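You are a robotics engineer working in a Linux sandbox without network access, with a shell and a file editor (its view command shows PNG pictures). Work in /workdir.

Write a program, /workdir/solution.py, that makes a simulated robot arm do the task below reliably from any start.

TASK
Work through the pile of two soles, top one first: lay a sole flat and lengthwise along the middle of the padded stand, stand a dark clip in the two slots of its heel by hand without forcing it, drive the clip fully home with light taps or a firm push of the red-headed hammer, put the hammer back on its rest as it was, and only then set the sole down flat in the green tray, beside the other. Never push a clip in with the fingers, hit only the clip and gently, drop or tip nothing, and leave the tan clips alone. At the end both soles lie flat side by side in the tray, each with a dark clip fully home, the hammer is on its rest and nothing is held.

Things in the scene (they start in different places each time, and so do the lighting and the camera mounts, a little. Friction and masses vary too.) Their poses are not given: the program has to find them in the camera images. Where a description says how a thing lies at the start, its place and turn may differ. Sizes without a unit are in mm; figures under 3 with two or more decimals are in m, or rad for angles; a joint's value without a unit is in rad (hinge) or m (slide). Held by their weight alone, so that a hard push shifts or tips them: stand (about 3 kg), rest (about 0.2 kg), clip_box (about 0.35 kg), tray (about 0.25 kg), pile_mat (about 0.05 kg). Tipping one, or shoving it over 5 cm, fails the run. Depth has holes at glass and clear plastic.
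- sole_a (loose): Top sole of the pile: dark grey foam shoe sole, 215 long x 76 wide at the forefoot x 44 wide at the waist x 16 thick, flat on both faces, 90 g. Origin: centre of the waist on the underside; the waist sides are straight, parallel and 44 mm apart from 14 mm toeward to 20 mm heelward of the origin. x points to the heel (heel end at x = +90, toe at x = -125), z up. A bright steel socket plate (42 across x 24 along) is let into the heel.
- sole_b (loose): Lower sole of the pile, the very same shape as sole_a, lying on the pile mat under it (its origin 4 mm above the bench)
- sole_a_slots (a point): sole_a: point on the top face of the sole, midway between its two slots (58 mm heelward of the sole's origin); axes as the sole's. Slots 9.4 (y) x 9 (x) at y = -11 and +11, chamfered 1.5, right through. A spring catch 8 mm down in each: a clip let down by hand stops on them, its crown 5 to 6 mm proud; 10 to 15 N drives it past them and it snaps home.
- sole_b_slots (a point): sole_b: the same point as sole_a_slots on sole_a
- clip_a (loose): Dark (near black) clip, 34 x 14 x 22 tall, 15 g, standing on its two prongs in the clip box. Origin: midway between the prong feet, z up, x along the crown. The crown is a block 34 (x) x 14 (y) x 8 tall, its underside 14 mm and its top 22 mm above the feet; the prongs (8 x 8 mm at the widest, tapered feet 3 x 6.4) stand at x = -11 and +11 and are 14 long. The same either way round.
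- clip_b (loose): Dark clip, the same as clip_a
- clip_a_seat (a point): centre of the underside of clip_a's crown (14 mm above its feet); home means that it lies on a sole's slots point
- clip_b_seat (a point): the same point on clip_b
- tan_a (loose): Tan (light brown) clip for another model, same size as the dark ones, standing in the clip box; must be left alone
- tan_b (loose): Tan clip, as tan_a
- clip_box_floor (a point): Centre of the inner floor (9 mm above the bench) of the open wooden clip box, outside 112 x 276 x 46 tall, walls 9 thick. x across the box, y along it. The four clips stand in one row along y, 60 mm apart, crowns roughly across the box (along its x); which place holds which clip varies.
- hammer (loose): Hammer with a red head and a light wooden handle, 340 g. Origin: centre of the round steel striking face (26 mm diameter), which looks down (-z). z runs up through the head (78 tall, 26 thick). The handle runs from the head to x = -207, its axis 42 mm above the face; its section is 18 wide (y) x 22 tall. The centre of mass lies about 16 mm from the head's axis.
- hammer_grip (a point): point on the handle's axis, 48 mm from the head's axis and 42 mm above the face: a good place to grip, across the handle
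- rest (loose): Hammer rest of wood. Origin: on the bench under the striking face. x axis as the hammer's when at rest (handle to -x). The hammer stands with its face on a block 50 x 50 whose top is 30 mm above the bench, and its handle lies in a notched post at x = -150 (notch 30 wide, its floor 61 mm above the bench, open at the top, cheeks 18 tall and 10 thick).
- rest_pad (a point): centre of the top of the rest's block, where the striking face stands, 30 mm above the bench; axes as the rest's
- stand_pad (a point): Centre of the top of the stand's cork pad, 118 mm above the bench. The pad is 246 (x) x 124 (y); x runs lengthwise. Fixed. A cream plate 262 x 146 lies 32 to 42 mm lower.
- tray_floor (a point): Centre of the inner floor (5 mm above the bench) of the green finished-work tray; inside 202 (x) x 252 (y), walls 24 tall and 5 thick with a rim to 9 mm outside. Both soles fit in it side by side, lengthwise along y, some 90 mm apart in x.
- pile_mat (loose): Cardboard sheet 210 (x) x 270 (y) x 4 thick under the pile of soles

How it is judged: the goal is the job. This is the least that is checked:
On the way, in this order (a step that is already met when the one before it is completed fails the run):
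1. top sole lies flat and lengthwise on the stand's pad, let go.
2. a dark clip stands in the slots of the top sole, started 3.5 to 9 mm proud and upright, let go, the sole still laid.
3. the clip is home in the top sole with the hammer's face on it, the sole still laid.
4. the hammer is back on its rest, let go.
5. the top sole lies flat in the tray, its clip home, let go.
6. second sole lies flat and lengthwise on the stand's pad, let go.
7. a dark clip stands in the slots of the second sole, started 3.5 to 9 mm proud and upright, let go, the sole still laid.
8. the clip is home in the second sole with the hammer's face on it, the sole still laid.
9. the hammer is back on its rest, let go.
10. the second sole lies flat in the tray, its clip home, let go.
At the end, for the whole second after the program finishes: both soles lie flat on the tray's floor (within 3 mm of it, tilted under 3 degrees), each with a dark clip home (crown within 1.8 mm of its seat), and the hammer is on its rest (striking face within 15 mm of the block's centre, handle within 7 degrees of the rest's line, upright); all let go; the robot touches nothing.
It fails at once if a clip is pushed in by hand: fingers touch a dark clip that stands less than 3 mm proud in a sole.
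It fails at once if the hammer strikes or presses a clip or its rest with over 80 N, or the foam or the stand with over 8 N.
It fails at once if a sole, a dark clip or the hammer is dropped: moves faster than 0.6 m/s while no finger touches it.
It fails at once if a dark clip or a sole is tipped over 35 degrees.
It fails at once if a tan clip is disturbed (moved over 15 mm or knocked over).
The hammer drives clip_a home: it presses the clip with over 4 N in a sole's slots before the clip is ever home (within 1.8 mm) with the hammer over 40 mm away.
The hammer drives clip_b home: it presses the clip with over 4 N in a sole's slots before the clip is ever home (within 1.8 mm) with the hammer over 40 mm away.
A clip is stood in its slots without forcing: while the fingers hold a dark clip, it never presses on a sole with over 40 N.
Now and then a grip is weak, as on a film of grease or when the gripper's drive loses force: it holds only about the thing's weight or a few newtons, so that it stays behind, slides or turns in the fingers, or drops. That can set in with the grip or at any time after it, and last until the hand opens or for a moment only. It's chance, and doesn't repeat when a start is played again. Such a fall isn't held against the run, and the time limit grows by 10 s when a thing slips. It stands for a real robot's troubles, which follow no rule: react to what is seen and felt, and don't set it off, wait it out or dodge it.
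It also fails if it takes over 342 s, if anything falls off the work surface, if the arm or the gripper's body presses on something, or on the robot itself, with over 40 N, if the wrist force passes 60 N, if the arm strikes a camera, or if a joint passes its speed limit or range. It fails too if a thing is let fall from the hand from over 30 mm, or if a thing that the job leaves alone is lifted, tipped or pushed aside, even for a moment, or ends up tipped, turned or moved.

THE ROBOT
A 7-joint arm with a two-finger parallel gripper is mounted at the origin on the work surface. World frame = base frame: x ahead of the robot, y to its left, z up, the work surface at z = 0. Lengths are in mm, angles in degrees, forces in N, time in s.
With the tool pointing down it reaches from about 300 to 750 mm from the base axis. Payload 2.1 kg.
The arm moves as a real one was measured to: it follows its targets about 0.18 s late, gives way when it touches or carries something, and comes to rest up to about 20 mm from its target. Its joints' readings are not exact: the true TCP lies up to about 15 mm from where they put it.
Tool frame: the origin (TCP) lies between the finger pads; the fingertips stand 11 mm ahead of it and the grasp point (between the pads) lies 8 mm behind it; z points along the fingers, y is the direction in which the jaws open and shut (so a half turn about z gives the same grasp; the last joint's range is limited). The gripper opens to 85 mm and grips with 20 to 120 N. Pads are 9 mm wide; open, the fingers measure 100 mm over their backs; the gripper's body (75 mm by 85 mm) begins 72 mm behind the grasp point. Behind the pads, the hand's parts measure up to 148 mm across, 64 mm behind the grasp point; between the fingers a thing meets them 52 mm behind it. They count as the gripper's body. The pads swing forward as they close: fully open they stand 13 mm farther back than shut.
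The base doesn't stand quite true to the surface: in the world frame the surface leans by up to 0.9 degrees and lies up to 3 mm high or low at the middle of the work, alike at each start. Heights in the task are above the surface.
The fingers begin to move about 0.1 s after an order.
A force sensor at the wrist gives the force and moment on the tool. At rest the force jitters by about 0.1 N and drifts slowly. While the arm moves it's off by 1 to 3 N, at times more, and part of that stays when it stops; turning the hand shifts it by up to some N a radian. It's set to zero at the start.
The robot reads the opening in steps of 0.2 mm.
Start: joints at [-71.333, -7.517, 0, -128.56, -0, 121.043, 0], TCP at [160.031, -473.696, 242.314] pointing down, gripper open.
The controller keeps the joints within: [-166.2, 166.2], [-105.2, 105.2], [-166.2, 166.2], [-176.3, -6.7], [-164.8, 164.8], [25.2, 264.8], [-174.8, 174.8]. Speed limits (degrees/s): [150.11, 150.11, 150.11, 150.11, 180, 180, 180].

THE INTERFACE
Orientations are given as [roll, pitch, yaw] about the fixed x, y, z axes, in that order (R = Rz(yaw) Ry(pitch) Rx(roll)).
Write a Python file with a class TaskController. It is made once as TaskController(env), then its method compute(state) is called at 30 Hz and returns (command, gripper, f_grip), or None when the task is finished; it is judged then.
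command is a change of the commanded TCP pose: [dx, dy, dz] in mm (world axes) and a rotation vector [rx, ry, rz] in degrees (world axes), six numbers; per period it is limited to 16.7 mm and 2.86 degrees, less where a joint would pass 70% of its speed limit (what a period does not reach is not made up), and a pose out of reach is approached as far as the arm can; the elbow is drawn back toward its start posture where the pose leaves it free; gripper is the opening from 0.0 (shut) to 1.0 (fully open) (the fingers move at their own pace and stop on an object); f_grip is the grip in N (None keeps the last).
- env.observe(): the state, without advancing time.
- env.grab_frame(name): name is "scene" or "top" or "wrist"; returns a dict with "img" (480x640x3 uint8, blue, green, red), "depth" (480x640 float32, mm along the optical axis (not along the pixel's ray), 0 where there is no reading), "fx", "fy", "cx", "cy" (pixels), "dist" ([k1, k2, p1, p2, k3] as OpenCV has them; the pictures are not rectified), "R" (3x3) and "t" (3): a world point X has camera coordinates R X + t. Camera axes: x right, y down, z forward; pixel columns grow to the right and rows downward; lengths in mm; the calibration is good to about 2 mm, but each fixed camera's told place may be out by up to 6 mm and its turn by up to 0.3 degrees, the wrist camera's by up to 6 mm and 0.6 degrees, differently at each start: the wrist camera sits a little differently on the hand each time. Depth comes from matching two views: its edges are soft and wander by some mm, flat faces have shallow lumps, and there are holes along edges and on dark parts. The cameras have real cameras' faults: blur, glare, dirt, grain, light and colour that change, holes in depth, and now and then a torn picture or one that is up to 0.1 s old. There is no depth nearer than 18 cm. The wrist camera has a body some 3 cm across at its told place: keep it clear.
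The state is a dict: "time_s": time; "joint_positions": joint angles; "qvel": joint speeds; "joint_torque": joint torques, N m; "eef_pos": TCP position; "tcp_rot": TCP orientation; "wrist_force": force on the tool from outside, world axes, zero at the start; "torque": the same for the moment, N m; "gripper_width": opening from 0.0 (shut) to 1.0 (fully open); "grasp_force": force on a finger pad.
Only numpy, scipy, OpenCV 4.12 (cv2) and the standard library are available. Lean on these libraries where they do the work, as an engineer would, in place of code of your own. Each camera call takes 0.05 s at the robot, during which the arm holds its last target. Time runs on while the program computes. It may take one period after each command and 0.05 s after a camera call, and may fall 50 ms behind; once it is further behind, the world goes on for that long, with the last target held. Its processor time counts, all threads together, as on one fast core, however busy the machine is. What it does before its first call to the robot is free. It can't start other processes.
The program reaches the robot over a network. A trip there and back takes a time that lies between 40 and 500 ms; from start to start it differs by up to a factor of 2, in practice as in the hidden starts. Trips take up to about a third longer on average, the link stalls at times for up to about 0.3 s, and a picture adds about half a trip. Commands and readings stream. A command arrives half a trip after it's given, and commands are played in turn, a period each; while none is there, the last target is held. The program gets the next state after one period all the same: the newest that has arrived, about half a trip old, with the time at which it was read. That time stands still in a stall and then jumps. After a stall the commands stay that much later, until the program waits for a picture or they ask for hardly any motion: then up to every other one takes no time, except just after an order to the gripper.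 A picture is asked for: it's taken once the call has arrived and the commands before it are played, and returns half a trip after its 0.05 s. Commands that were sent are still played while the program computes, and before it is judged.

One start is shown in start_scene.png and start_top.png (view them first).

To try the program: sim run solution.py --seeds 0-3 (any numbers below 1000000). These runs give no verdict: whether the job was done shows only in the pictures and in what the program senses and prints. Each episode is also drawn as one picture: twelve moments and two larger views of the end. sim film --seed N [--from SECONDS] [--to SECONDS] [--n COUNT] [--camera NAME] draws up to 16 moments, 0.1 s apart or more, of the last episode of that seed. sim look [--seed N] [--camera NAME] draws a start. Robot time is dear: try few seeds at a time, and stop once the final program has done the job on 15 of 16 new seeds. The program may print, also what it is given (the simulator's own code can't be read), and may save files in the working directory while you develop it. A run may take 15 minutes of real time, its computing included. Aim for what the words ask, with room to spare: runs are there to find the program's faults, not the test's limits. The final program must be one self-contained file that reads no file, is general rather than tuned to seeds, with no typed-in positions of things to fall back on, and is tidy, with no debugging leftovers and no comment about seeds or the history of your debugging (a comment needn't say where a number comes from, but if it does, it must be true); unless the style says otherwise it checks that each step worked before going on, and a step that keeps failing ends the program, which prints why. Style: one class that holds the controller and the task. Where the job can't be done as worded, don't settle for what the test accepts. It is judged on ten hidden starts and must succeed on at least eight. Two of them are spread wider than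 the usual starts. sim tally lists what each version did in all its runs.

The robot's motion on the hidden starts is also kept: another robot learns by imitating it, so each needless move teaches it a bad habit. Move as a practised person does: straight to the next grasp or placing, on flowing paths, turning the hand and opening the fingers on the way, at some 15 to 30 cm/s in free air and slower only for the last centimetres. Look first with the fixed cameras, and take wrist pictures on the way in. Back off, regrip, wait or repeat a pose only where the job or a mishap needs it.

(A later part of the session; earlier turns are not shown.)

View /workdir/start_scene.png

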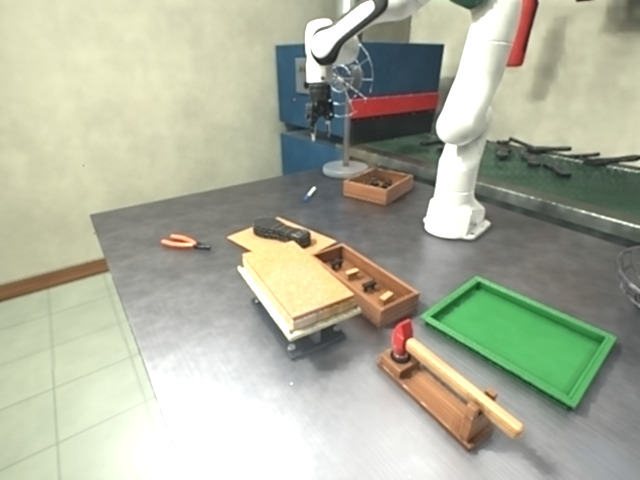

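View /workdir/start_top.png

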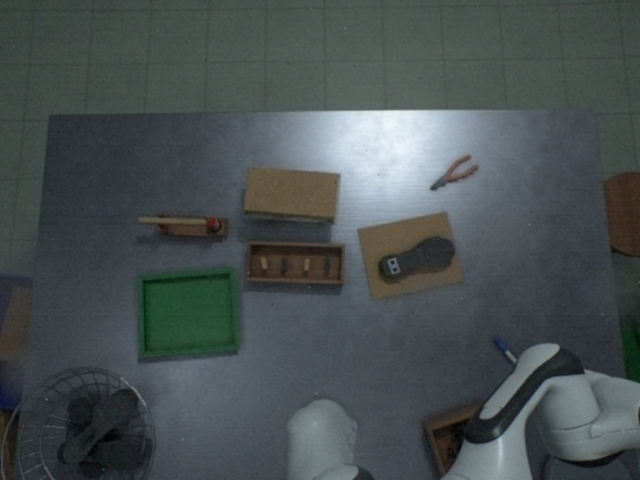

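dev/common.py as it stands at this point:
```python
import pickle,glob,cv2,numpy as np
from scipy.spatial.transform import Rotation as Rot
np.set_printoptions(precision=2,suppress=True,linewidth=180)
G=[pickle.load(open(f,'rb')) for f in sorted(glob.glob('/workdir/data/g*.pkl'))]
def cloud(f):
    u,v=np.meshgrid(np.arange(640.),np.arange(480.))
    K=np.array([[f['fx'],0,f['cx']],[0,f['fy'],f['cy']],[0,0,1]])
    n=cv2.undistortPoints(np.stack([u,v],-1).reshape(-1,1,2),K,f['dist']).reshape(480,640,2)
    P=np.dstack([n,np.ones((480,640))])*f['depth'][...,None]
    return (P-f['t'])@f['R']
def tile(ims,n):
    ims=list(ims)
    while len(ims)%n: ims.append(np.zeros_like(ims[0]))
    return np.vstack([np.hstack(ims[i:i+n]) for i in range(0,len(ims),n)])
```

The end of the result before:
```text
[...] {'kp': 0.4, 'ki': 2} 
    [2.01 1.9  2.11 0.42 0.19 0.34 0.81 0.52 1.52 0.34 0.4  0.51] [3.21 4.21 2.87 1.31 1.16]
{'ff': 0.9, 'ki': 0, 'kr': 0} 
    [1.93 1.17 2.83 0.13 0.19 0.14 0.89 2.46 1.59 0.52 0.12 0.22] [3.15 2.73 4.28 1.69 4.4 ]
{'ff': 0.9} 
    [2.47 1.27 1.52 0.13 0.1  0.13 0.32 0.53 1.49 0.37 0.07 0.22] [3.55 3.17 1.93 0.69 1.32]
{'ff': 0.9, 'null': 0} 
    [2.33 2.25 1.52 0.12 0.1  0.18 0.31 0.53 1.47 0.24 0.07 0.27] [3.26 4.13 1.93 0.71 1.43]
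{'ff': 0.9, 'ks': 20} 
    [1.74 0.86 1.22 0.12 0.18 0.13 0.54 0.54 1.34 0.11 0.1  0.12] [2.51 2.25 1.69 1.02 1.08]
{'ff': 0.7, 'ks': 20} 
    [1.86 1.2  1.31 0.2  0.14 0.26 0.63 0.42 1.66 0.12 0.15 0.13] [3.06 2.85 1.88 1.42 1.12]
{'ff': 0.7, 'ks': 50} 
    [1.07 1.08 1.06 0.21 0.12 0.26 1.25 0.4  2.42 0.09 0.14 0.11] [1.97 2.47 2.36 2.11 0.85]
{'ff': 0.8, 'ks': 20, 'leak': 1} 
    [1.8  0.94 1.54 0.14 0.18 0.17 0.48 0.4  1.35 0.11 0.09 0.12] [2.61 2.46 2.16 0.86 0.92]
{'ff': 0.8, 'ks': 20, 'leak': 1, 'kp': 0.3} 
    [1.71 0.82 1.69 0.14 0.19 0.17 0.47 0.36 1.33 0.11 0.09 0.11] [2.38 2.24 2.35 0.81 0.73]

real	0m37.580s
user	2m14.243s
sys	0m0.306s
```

```bash
cd /workdir/dev; time python3 tune.py "[dict(ff=.85,ks=ks,leak=lk,kp=.3,vs=vs,ki=ki) for ks,lk,vs,ki in [(20,1,30,1.3),(20,3,30,1.3),(20,3,15,1.3),(20,0,30,1.3),(20,3,30,2),(10,3,30,1.3),(35,3,30,1.3),(20,3,30,.8),(20,1,50,1.3)]]"
```

View /workdir/m.png

```text
{'ff': 0.85, 'ks': 20, 'leak': 1, 'kp': 0.3, 'vs': 30, 'ki': 1.3} 
    [2.17 1.14 2.08 0.13 0.17 0.15 0.53 0.57 1.2  0.14 0.08 0.13] [3.51 3.06 2.81 1.2  1.36]
{'ff': 0.85, 'ks': 20, 'leak': 3, 'kp': 0.3, 'vs': 30, 'ki': 1.3} 
    [2.11 1.14 2.5  0.13 0.19 0.15 0.62 0.66 1.13 0.16 0.08 0.18] [3.43 2.87 3.73 1.27 1.37]
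{'ff': 0.85, 'ks': 20, 'leak': 3, 'kp': 0.3, 'vs': 15, 'ki': 1.3} 
    [2.17 1.21 2.55 0.13 0.18 0.16 0.52 0.66 0.91 0.21 0.1  0.2 ] [3.33 3.03 3.82 1.13 1.29]
{'ff': 0.85, 'ks': 20, 'leak': 0, 'kp': 0.3, 'vs': 30, 'ki': 1.3} 
    [2.23 1.2  1.63 0.13 0.14 0.16 0.67 0.56 1.54 0.11 0.09 0.11] [3.58 3.27 2.12 1.36 1.2 ]
{'ff': 0.85, 'ks': 20, 'leak': 3, 'kp': 0.3, 'vs': 30, 'ki': 2} 
    [2.18 1.17 2.43 0.13 0.2  0.15 0.55 0.74 1.27 0.16 0.09 0.16] [3.72 2.91 3.58 1.18 1.88]
{'ff': 0.85, 'ks': 10, 'leak': 3, 'kp': 0.3, 'vs': 30, 'ki': 1.3} 
    [2.18 1.16 2.51 0.13 0.18 0.15 0.34 0.81 1.   0.34 0.07 0.2 ] [3.38 2.92 3.72 0.76 1.61]
{'ff': 0.85, 'ks': 35, 'leak': 3, 'kp': 0.3, 'vs': 30, 'ki': 1.3} 
    [2.   1.12 2.46 0.13 0.21 0.16 1.08 0.5  1.55 0.16 0.09 0.13] [3.43 2.93 3.75 2.29 0.95]
{'ff': 0.85, 'ks': 20, 'leak': 3, 'kp': 0.3, 'vs': 30, 'ki': 0.8} 
    [2.06 1.13 2.55 0.13 0.19 0.15 0.67 0.74 1.1  0.15 0.08 0.19] [3.19 2.85 3.84 1.39 1.47]
{'ff': 0.85, 'ks': 20, 'leak': 1, 'kp': 0.3, 'vs': 50, 'ki': 1.3} 
    [1.93 1.   1.94 0.13 0.19 0.15 0.43 0.46 1.23 0.13 0.08 0.13] [3.31 2.61 2.65 1.   0.93]

real	0m35.587s
user	2m6.312s
sys	0m0.266s
```

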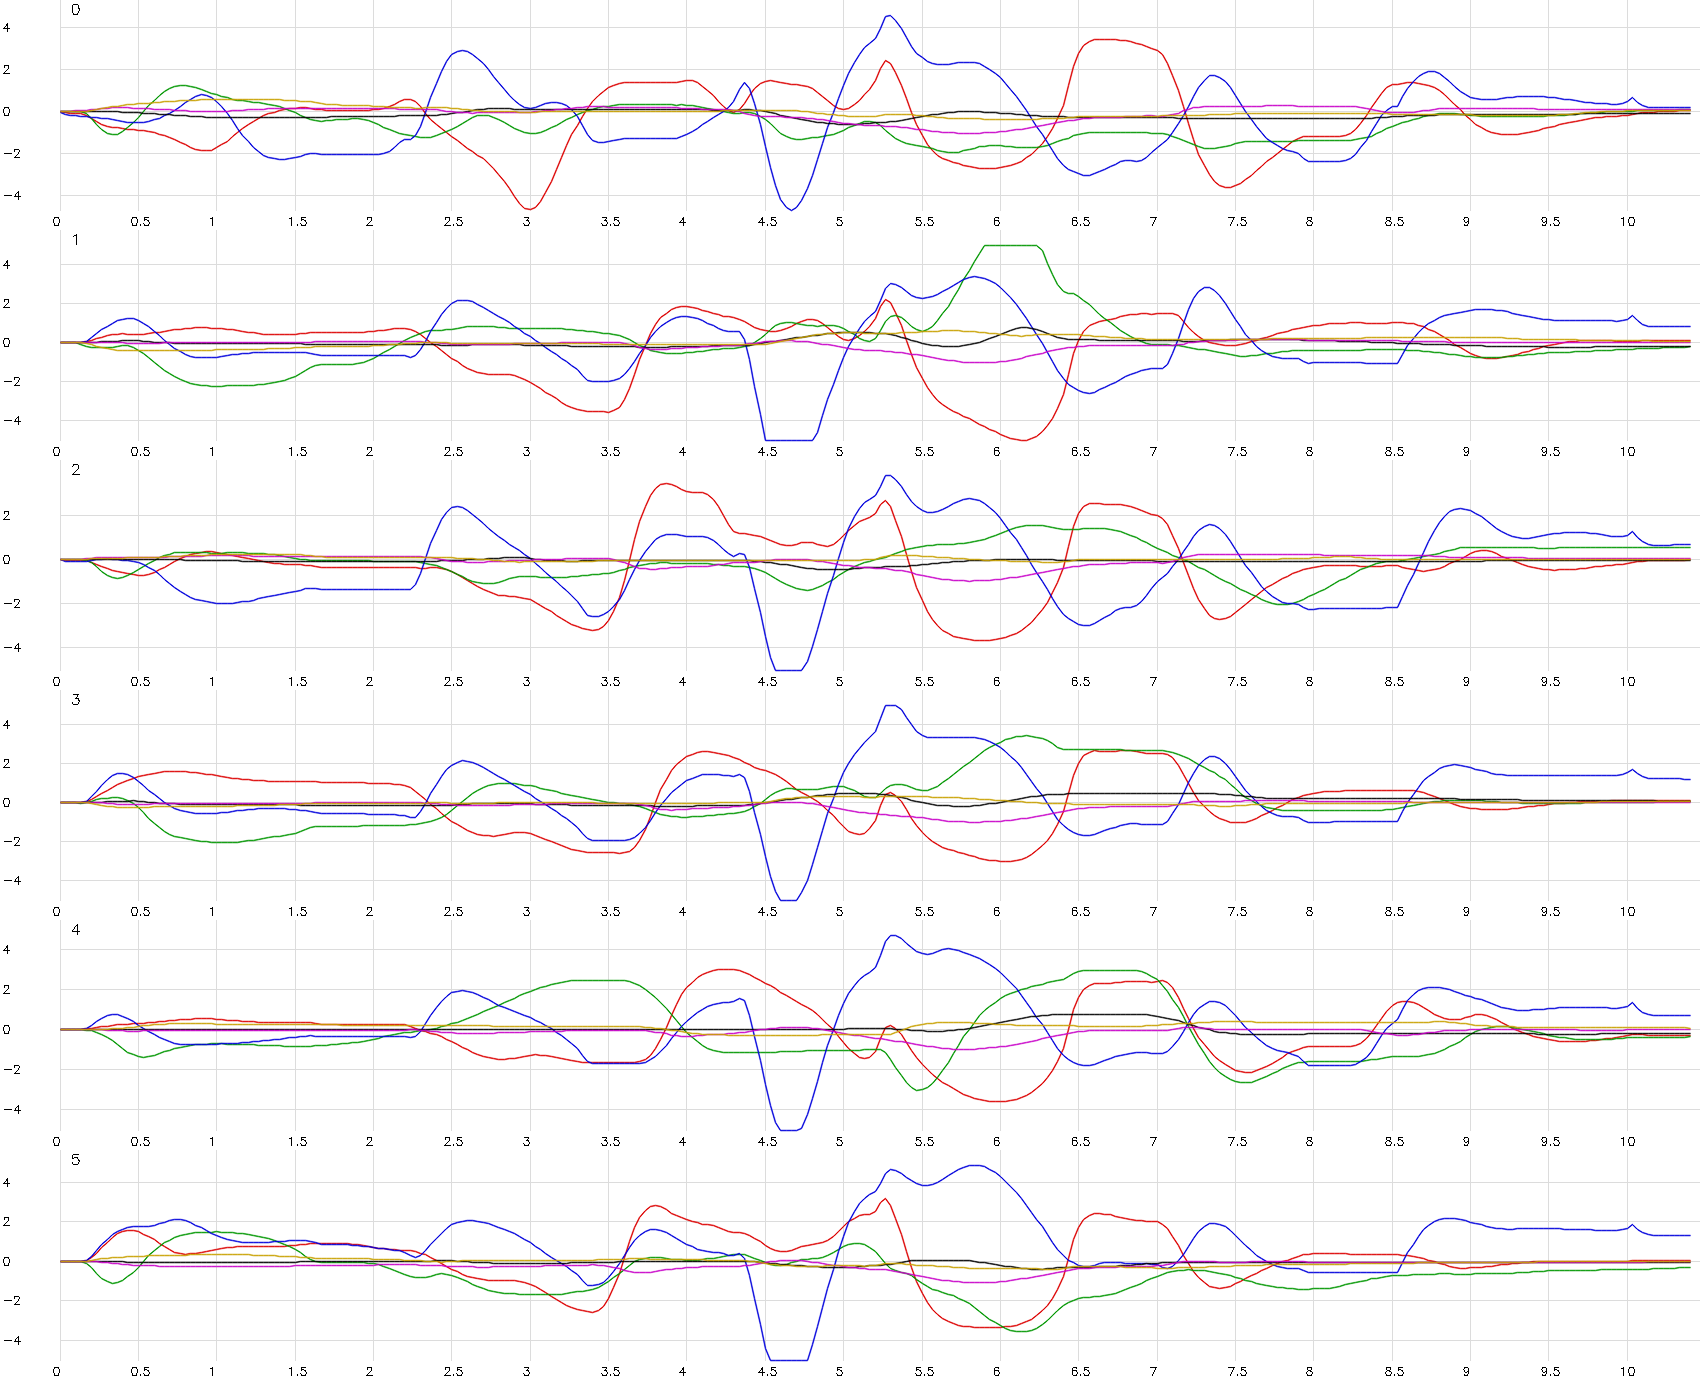

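```bash
cd /workdir/dev; cat > v7.py <<'E'
from common import *
log,fr=pickle.load(open('/workdir/data/ex0.pkl','rb'))
def proj(f,X):
    K=np.array([[f['fx'],0,f['cx']],[0,f['fy'],f['cy']],[0,0,1]]);return cv2.projectPoints(np.array(X,float),cv2.Rodrigues(f['R'])[0],f['t'],K,f['dist'])[0][:,0]
def tool(st,X): return np.array(X,float)@Rot.from_euler('xyz',st['tcp_rot'],degrees=True).as_matrix().T+st['eef_pos']
g=G[0];print(proj(g['wrist'],tool(g['st'],[[-4.5,42.5,-2],[4.5,42.5,-2],[-4.5,-42.5,-2],[4.5,-42.5,-2]])))
ims=[]
for g in (G[12],G[16],G[19]):
    f=g['wrist'];im=cv2.resize(f['img'][330:480,:540],None,fx=3.5,fy=3.5,interpolation=cv2.INTER_CUBIC)
    m=cv2.resize((f['depth'][330:480,:540]==0).astype(np.uint8),None,fx=3.5,fy=3.5,interpolation=0)
    im=(255*(im/255.)**.6).astype(np.uint8)
    cv2.drawContours(im,cv2.findContours(m,cv2.RETR_LIST,cv2.CHAIN_APPROX_NONE)[0],-1,(0,0,255),1);ims.append(im)
cv2.imwrite('/workdir/m.png',tile(ims,1))
ims=[]
for tag,c,f,st,_ in fr:
    if c!='wrist' or tag=='start': continue
    z=cloud(f)[...,2];d=f['depth']
    c=cv2.applyColorMap(np.clip((z+10)*255/(60 if tag[0] in 'pbt' and tag!='touch' else 150),0,255).astype(np.uint8),cv2.COLORMAP_TURBO); c[d==0]=0;ims.append(c)
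    if tag.startswith('st') or tag=='touch':
        P=cloud(f)[50:300,200:400][d[50:300,200:400]>0]
        if len(P)>100: print(tag,np.linalg.lstsq(np.c_[P[:,:2]-[635,-23],np.ones(len(P))],P[:,2],rcond=None)[0]*[57,57,1])
    print(tag,tool(st,[[0,0,0]]),(-f['R'].T@f['t']-st['eef_pos'])@Rot.from_euler('xyz',st['tcp_rot'],degrees=True).as_matrix())
cv2.imwrite('/workdir/m2.png',tile(ims,3))
E
python3 v7.py
```

View /workdir/m.png

View /workdir/m2.png

```text
[[ 97.97 346.1 ]
 [101.1  374.55]
 [396.31 345.85]
 [395.15 374.24]]
pile150 [[ 524.83 -368.13  145.55]] [ -80.66  -19.38 -160.04]
pile90 [[ 524.52 -368.78   82.33]] [ -80.53  -19.29 -159.85]
pile150y0 [[ 528.85 -369.35  140.35]] [ -80.52  -19.48 -159.72]
pile150b [[ 527.91 -370.84  141.4 ]] [ -80.09  -19.09 -159.77]
box170 [[463.45   9.88 165.43]] [ -80.52  -19.39 -159.76]
box100 [[457.02  40.79  94.43]] [ -80.56  -19.41 -159.81]
ham190 [[586.84 211.5  183.19]] [ -80.59  -19.35 -159.95]
ham150 [[587.04 209.91 144.81]] [ -80.57  -19.38 -159.9 ]
tray170 [[371.4  418.06 163.02]] [ -80.58  -19.34 -159.86]
stand220 [  0.9   -0.39 125.73]
stand220 [[634.02 -24.01 214.27]] [ -80.45  -19.33 -159.68]
stand160 [  0.88  -0.46 125.66]
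stand160 [[634.98 -22.58 152.02]] [ -80.55  -19.37 -159.76]
touch [  0.59  -1.19 125.4 ]
touch [[634.62 -22.67 135.04]] [ -80.54  -19.4  -159.81]
```

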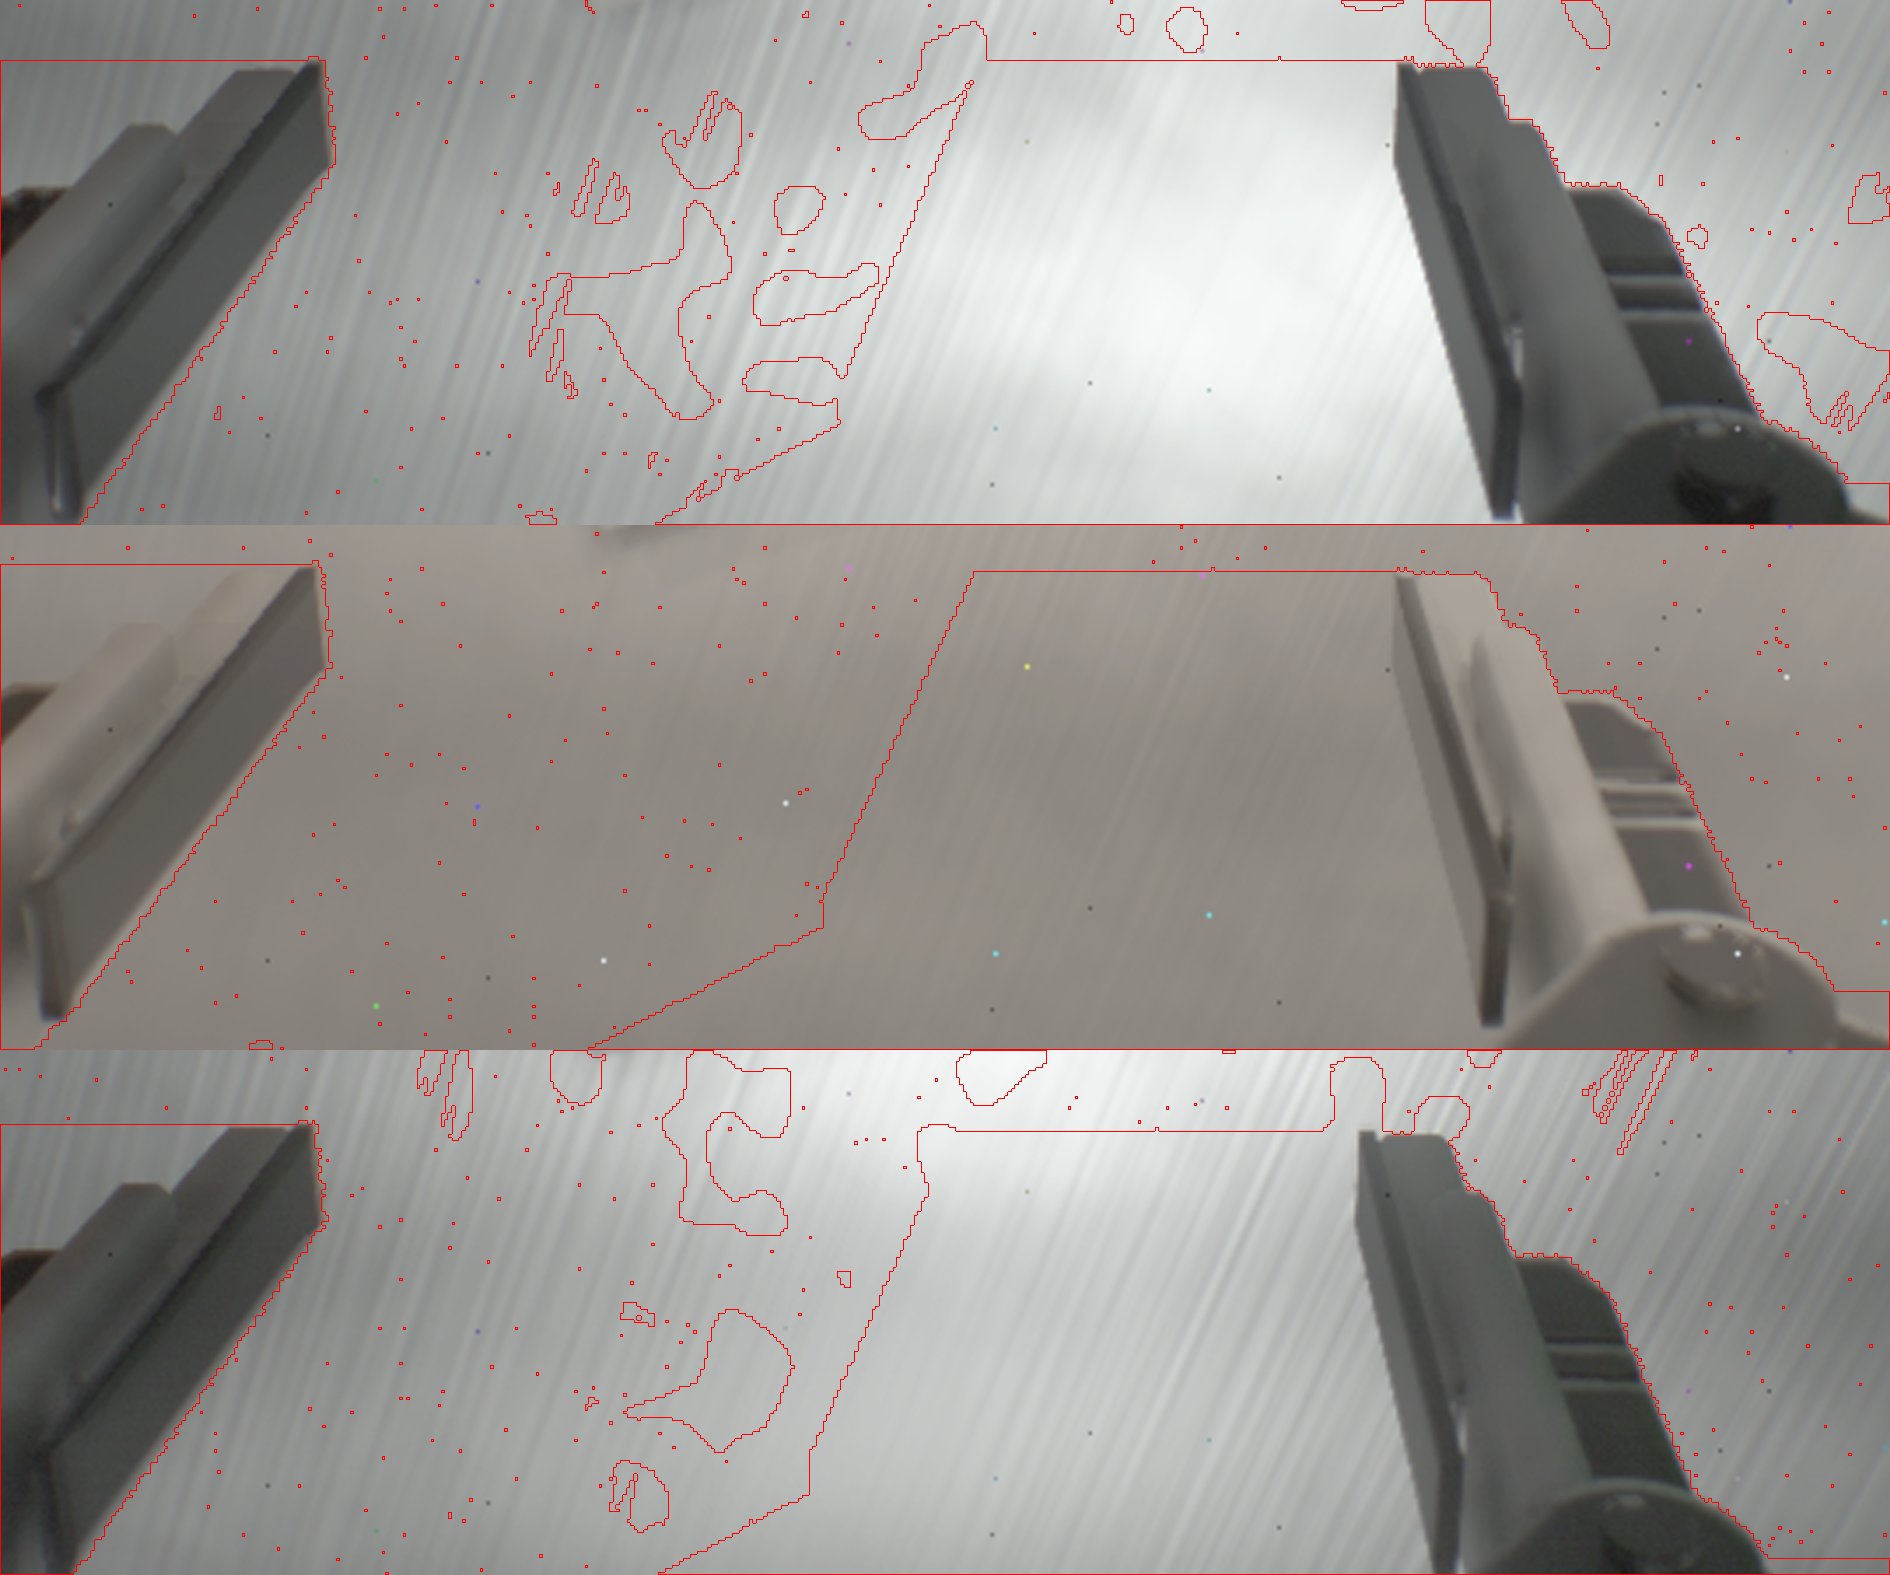

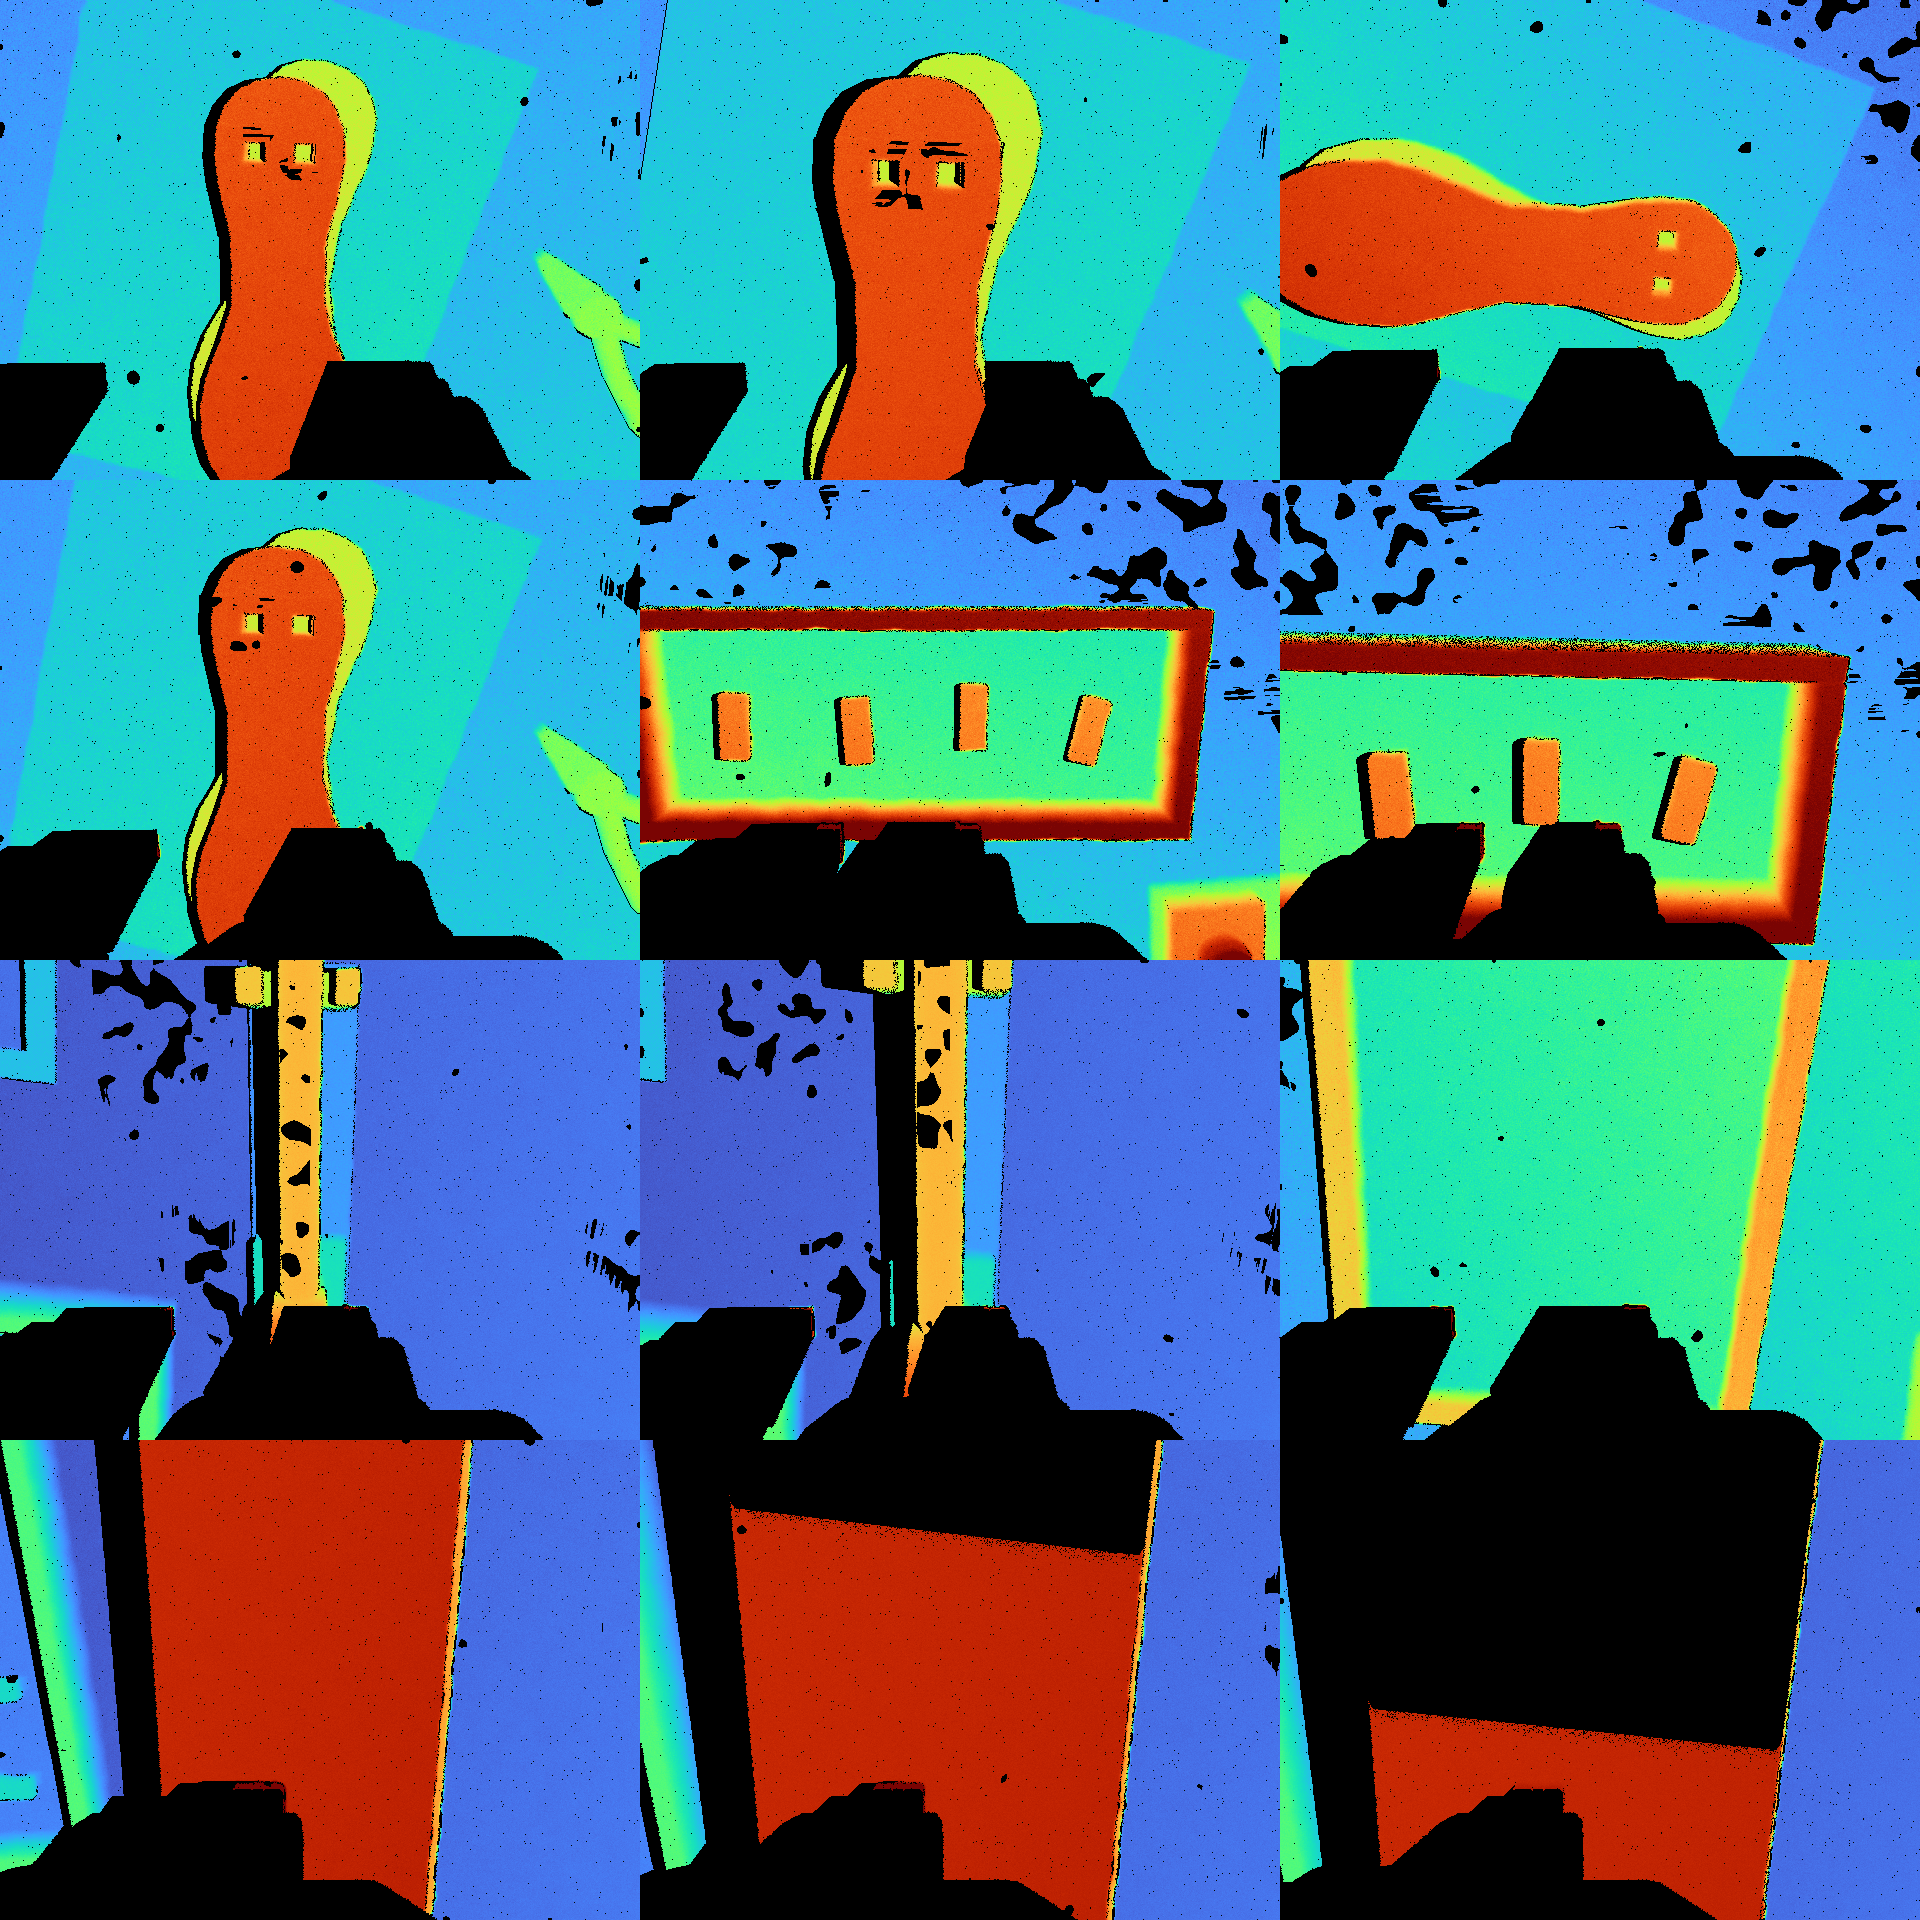

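```bash
cd /workdir/dev; cat > v8.py <<'E'
from common import *
from scipy.optimize import least_squares,minimize
from scipy.ndimage import map_coordinates as mc
K=np.array([[605.5,0,315.6],[0,605.5,248.2],[0,0,1]]);D=np.array([.0188,0,0,0,0])
C0=np.array([-80.55,-19.38,-159.8]);R0=Rot.from_euler('xyz',[-16.58,.03,-90],degrees=True)
def cam(x): return C0+x[:3],(R0*Rot.from_rotvec([0,0,x[3]],degrees=True)).as_matrix()
def proj(x,X):
    c,R=cam(x);return cv2.projectPoints((X-c)@R,np.zeros(3),np.zeros(3),K,D)[0][:,0]
def seg(a,b,n): return np.linspace(a,b,n)
E=[]
for sy in (1,-1):
    E+=[seg([-4,42.5*sy,-2],[4,42.5*sy,-2],25),seg([4.5,42.5*sy,-3],[4.5,42.5*sy,-30],60),seg([-4.5,42.7*sy,-2],[-4.5,43.7*sy,-2],10)]
out=np.full((700,900,3),255,np.uint8)
for gi,g in enumerate(G):
    f=g['wrist'];gr=cv2.GaussianBlur(np.log(f['img'].mean(2)+10).astype(np.float32),(0,0),1.0)
    hole=cv2.medianBlur((f['depth']==0).astype(np.uint8),5)
    sdf=cv2.GaussianBlur(cv2.distanceTransform(1-hole,cv2.DIST_L2,5)-cv2.distanceTransform(hole,cv2.DIST_L2,5),(0,0),1)
    mag=np.hypot(cv2.Sobel(gr,-1,1,0),cv2.Sobel(gr,-1,0,1));mag=np.sqrt(mag)
    A=np.vstack([E[0],E[1],E[2],E[5]])
    x=least_squares(lambda x:np.r_[mc(sdf,proj(x,A).T[::-1],order=1,mode='nearest')+1,x[2:]*.5],np.zeros(4)+.01,loss='soft_l1').x
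    B=np.vstack(E);best=None
    for dz in range(-7,8,2):
        x1=least_squares(lambda x:np.r_[mc(sdf,proj(x,A).T[::-1],order=1,mode='nearest')+1,(x[2]-dz)*30,x[3]*.5],x,loss='soft_l1').x
        r=minimize(lambda x:-mc(mag,proj(x,B).T[::-1],order=1,mode='nearest').mean(),x1,method='Nelder-Mead',options=dict(initial_simplex=x1+np.vstack([np.zeros(4),np.eye(4)*.3])))
        if best is None or r.fun<best.fun:best=r
    x=best.x;print(gi,x,round(best.fun,2),[mc(sdf,proj(x,e).T[::-1],order=1,mode='nearest').mean().round(1) for e in (E[0],E[1],E[2],E[5])])
    if best.fun>-.55: continue
    cs=np.vstack(cv2.findContours(hole,cv2.RETR_LIST,cv2.CHAIN_APPROX_NONE)[0]).astype(float);cs=cs[(cs[:,0,1]>325)&(cs[:,0,0]>370)]
    n=cv2.undistortPoints(cs,K,D)[:,0];c,R=cam(x);d=np.c_[n,np.ones(len(n))]@R.T;X=c+d*((-4.5-c[0])/d[:,:1])
    for p in X:
        u,v=int((-p[1]-35)*20),int((2-p[2])*14)
        if 0<=u<900 and 0<=v<700: cv2.circle(out,(u,v),1,(int(gi*12),int(255-gi*12),0),-1)
for y in range(35,80,5): cv2.line(out,((y-35)*20,0),((y-35)*20,700),(200,200,200));cv2.putText(out,str(y),((y-35)*20,12),0,.4,0)
for z in range(0,-50,-5): cv2.line(out,(0,(2-z)*14),(900,(2-z)*14),(200,200,200));cv2.putText(out,str(z),(0,(2-z)*14),0,.4,0)
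cv2.imwrite('/workdir/m.png',out)
log,fr=pickle.load(open('/workdir/data/ex0.pkl','rb'))
ims=[]
for tag,c,f,st,_ in fr:
    if c=='wrist' and tag.startswith('pile'):
        P=cloud(f);z=P[...,2][f['depth']>0];zt=np.median(z[z>29]);print(tag,zt)
        gx,gy=np.meshgrid(np.arange(470,590,.25),np.arange(-500,-260,.25),indexing='ij')
        uv=cv2.projectPoints(np.stack([gx,gy,gx*0+zt],-1).reshape(-1,3),cv2.Rodrigues(f['R'])[0],f['t'],K,D)[0].reshape(*gx.shape,2).astype(np.float32)
        im=cv2.remap(f['img'],uv,None,1);m=cv2.remap(((P[...,2]>zt-4)&(f['depth']>0)).astype(np.uint8),uv,None,0)
        g=im[...,0];n,l,s,ce=cv2.connectedComponentsWithStats(((g>170)&(cv2.morphologyEx(m,cv2.MORPH_CLOSE,np.ones((61,61)))>0)).astype(np.uint8));k=1+s[1:,4].argmax()
        r=cv2.minAreaRect(np.argwhere(l==k).astype(np.float32)*.25+np.float32([470,-500]));print(r)
        if tag=='pile150':
            a=np.radians(r[2] if r[1][0]<r[1][1] else r[2]+90);ax=np.array([np.cos(a),np.sin(a)]);ax*=np.sign(ax[1])
        cc=np.array(r[0]);pts=np.argwhere(cv2.medianBlur(m,9)>0)*.25+[470,-500]-cc;X=pts@ax+58;Y=pts@[-ax[1],ax[0]]
        print([(x,Y[abs(X-x)<.3].min().round(1).item(),Y[abs(X-x)<.3].max().round(1).item()) for x in [-120,-115,-110,-100,-90,-80,-70,-60,-50,-40,-34,-24,-14,0,20,33,46,58,70,78,84,88] if (abs(X-x)<.3).any()])
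        cv2.drawContours(im,cv2.findContours(cv2.medianBlur(m,5),cv2.RETR_LIST,cv2.CHAIN_APPROX_NONE)[0],-1,(0,0,255),1);ims.append(im)
cv2.imwrite('/workdir/m2.png',tile(ims,2))
E
python3 v8.py
```

View /workdir/m.png

View /workdir/m2.png

```text
0 [-0.47 -1.32  7.38 -0.65] -1.01 [np.float32(-3.1), np.float32(-2.9), np.float32(0.3), np.float32(-3.2)]
1 [-0.16  4.15  9.24 -0.04] -0.95 [np.float32(-2.9), np.float32(-2.8), np.float32(0.7), np.float32(-0.4)]
2 [ 0.82  0.81  5.17 -0.18] -1.01 [np.float32(-3.3), np.float32(-3.0), np.float32(0.7), np.float32(-1.4)]
3 [-4.14  2.17  1.68 -0.81] -0.85 [np.float32(-2.9), np.float32(-2.7), np.float32(0.8), np.float32(-2.2)]
4 [ 4.78  2.29 -0.38 -0.3 ] -0.91 [np.float32(-2.7), np.float32(-2.5), np.float32(0.8), np.float32(0.2)]
5 [3.78 2.1  1.61 0.31] -1.03 [np.float32(-2.5), np.float32(-2.6), np.float32(1.4), np.float32(3.4)]
6 [ 0.54  2.64  7.05 -0.04] -0.83 [np.float32(-2.6), np.float32(-2.6), np.float32(-0.4), np.float32(-0.7)]
7 [ 0.47  0.79  6.58 -0.78] -1.14 [np.float32(-1.7), np.float32(-1.5), np.float32(0.8), np.float32(0.7)]
8 [ 0.5   3.25  3.62 -0.28] -0.95 [np.float32(-2.9), np.float32(-2.6), np.float32(0.6), np.float32(-1.3)]
9 [ 1.93  0.84  7.64 -0.19] -1.0 [np.float32(-3.0), np.float32(-2.3), np.float32(0.7), np.float32(-1.5)]
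10 [-1.19 -1.59  3.4  -0.15] -1.08 [np.float32(-3.2), np.float32(-2.7), np.float32(1.0), np.float32(-1.0)]
11 [-2.26  4.57  4.19 -0.7 ] -1.07 [np.float32(-2.6), np.float32(-2.5), np.float32(1.4), np.float32(-0.7)]
12 [ 2.38  0.13  5.58 -0.15] -1.45 [np.float32(-2.2), np.float32(-2.4), np.float32(-0.6), np.float32(-0.5)]
13 [ 0.25  4.15  4.4  -0.59] -1.04 [np.float32(-2.3), np.float32(-2.6), np.float32(0.3), np.float32(-1.9)]
14 [-1.88  1.8   3.28  0.02] -1.13 [np.float32(-3.1), np.float32(-2.9), np.float32(0.1), np.float32(-0.5)]
15 [ 1.19 -4.76  6.03 -0.22] -1.11 [np.float32(-3.0), np.float32(-2.9), np.float32(0.1), np.float32(-0.5)]
16 [ 3.86  0.31  6.11 -0.82] -0.88 [np.float32(-3.0), np.float32(-2.6), np.float32(1.0), np.float32(-1.8)]
17 [-3.21  0.01  4.55 -0.38] -1.29 [np.float32(-1.5), np.float32(-1.2), np.float32(0.4), np.float32(-0.9)]
18 [-3.61  2.62  7.12 -1.42] -0.71 [np.float32(-2.9), np.float32(-2.9), np.float32(-0.7), np.float32(-5.9)]
19 [-1.21 -2.1   1.61 -0.58] -1.34 [np.float32(-1.9), np.float32(-1.9), np.float32(-0.5), np.float32(-5.0)]
pile150 40.029543390841454
((529.546630859375, -324.44140625), (25.910192489624023, 47.25288009643555), 85.2363510131836)
[(-110, 6.9, 26.0), (-100, -9.4, 31.3), (-90, -11.3, 33.9), (-80, -14.2, 35.2), (-70, -17.6, 35.6), (-60, -20.6, 33.9), (-50, -23.8, 31.7), (-40, -33.2, 28.3), (-34, -31.0, 26.0), (-24, -27.4, 22.6), (-14, -25.0, 19.6), (0, -23.9, 19.3), (20, -23.5, 19.5), (33, -26.4, 22.3), (46, -28.6, 24.9), (58, -30.3, 25.9), (70, -29.1, 24.6), (78, -25.6, 21.8), (84, -20.9, 16.5), (88, -14.3, 10.0)]
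pile90 39.75629691169035
((530.5081176757812, -323.6518249511719), (26.210145950317383, 47.744998931884766), 85.32258605957031)
[(-60, -16.1, 33.6), (-50, -21.8, 31.7), (-40, -25.0, 28.0), (-34, -26.7, 26.0), (-24, -28.2, 22.8), (-14, -25.1, 19.6), (0, -23.6, 19.3), (20, -24.0, 19.4), (33, -26.4, 22.3), (46, -29.1, 25.1), (58, -30.4, 25.9), (70, -29.1, 25.1), (78, -26.4, 21.5), (84, -21.7, 16.7), (88, -15.3, 10.8)]
pile150y0 40.32447608689471
((535.1315307617188, -319.0448913574219), (25.0919246673584, 43.178375244140625), 85.38934326171875)
[(-115, -26.3, -6.2), (-110, -29.7, 27.5), (-100, -34.9, 33.1), (-90, -37.5, 36.2), (-80, -38.2, 37.3), (-70, -37.9, 38.1), (-60, -36.6, 36.7), (-50, -34.0, 34.5), (-40, -30.1, 31.3), (-34, -28.4, 29.3), (-24, -25.3, 25.4), (-14, -21.9, 22.2), (0, -22.0, 22.2), (20, -22.1, 22.1), (33, -25.0, 24.9), (46, -27.2, 27.5), (58, -28.0, 28.5), (70, -26.7, 27.7), (78, -22.6, 23.1), (84, -17.3, 17.3), (88, -8.9, 11.1)]
pile150b 40.18486372243781
((530.7976684570312, -324.503662109375), (26.15350914001465, 47.379268646240234), 85.60128784179688)
[(-100, 27.0, 31.5), (-90, 14.6, 33.9), (-80, 9.9, 35.2), (-70, 5.2, 35.5), (-60, 0.7, 34.3), (-50, -4.2, 31.9), (-40, -8.9, 28.3), (-34, -31.2, 26.0), (-24, -27.1, 23.1), (-14, -24.5, 19.6), (0, -23.6, 19.6), (20, -23.7, 19.7), (33, -26.6, 22.6), (46, -28.6, 25.1), (58, -30.6, 25.9), (70, -29.1, 24.7), (78, -26.2, 21.5), (84, -21.1, 16.7), (88, -14.8, 10.3)]
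```

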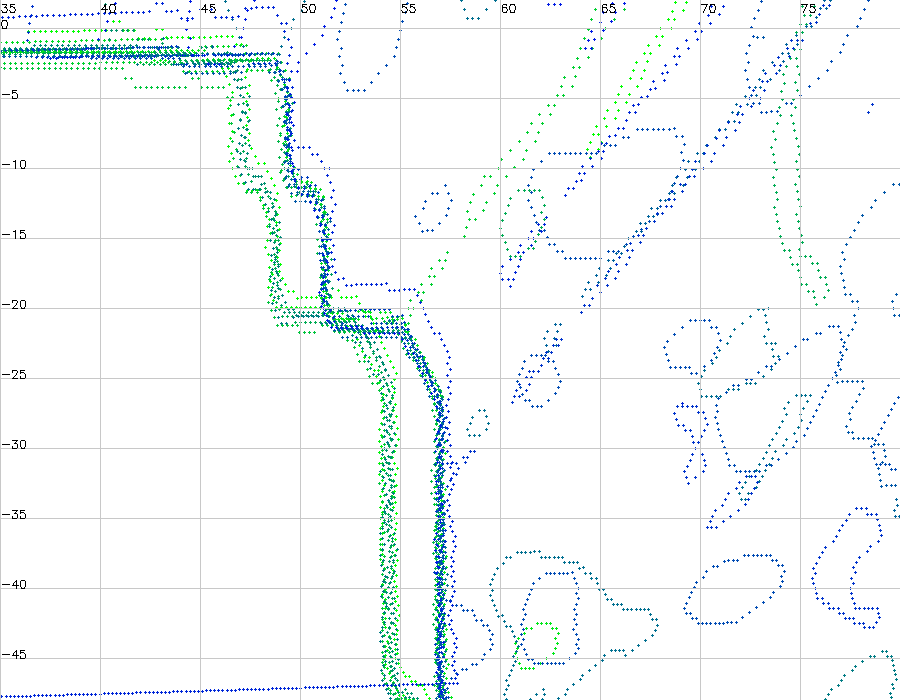

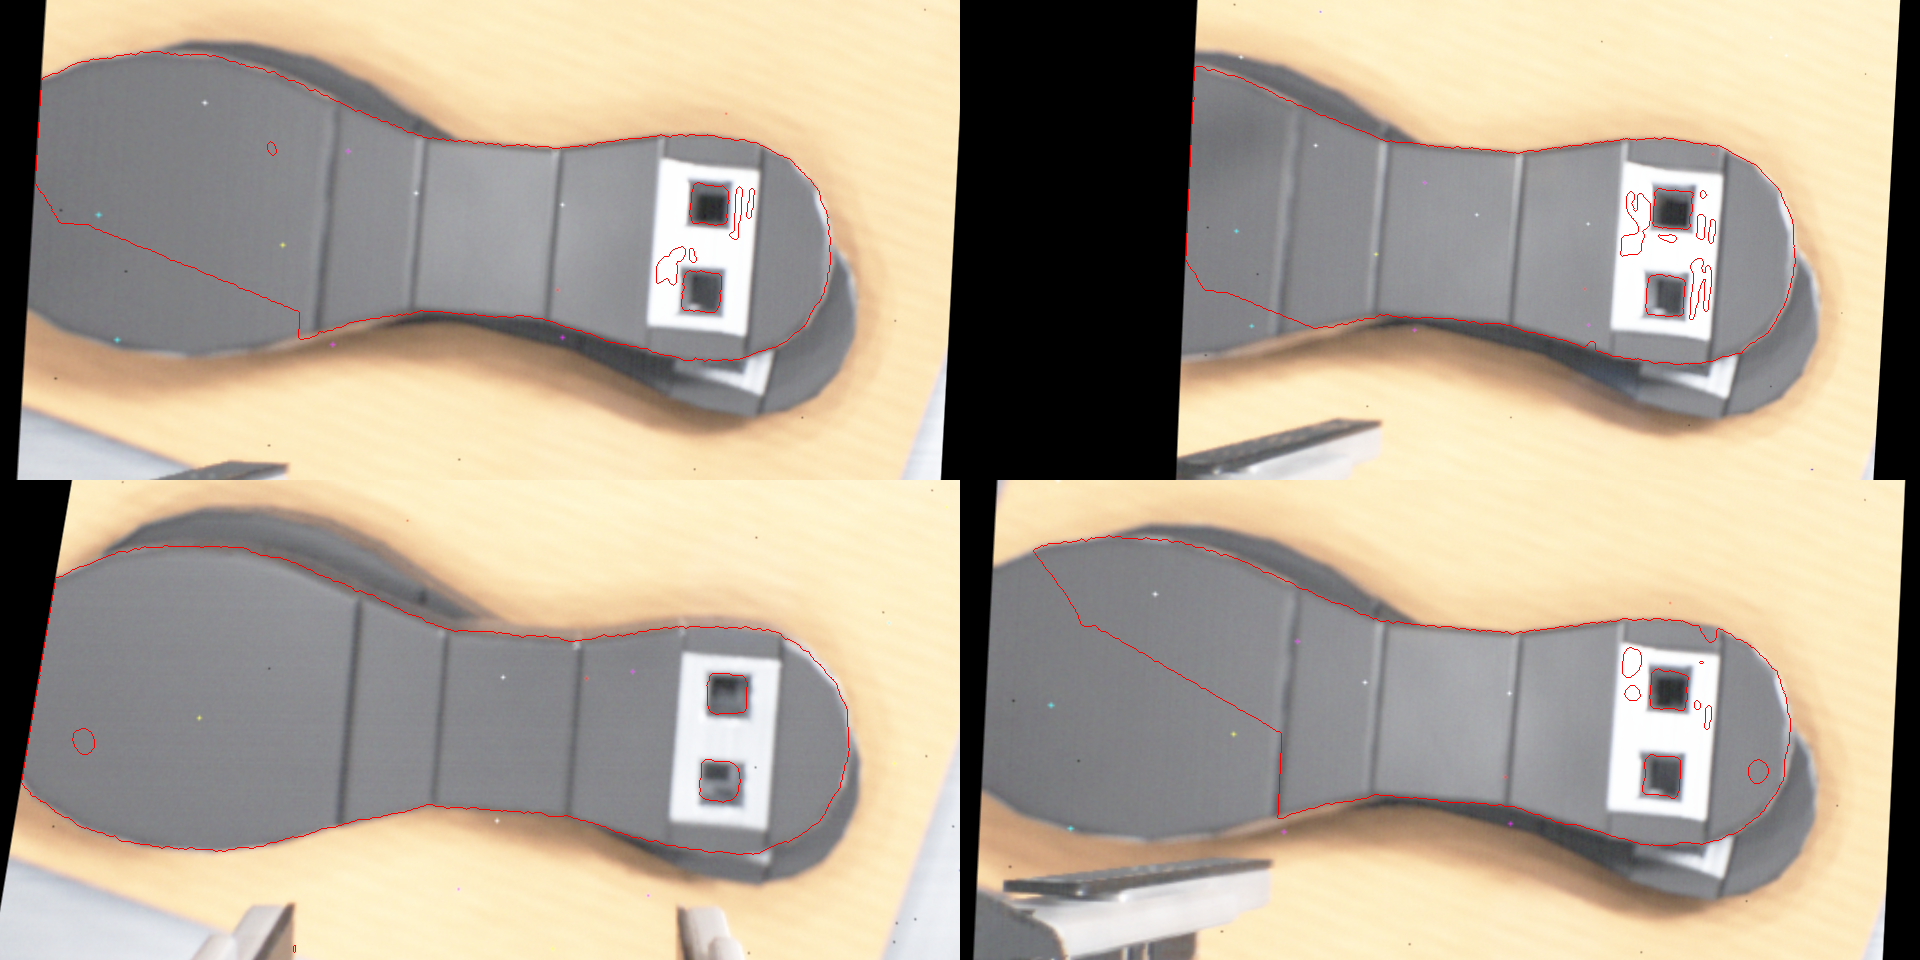

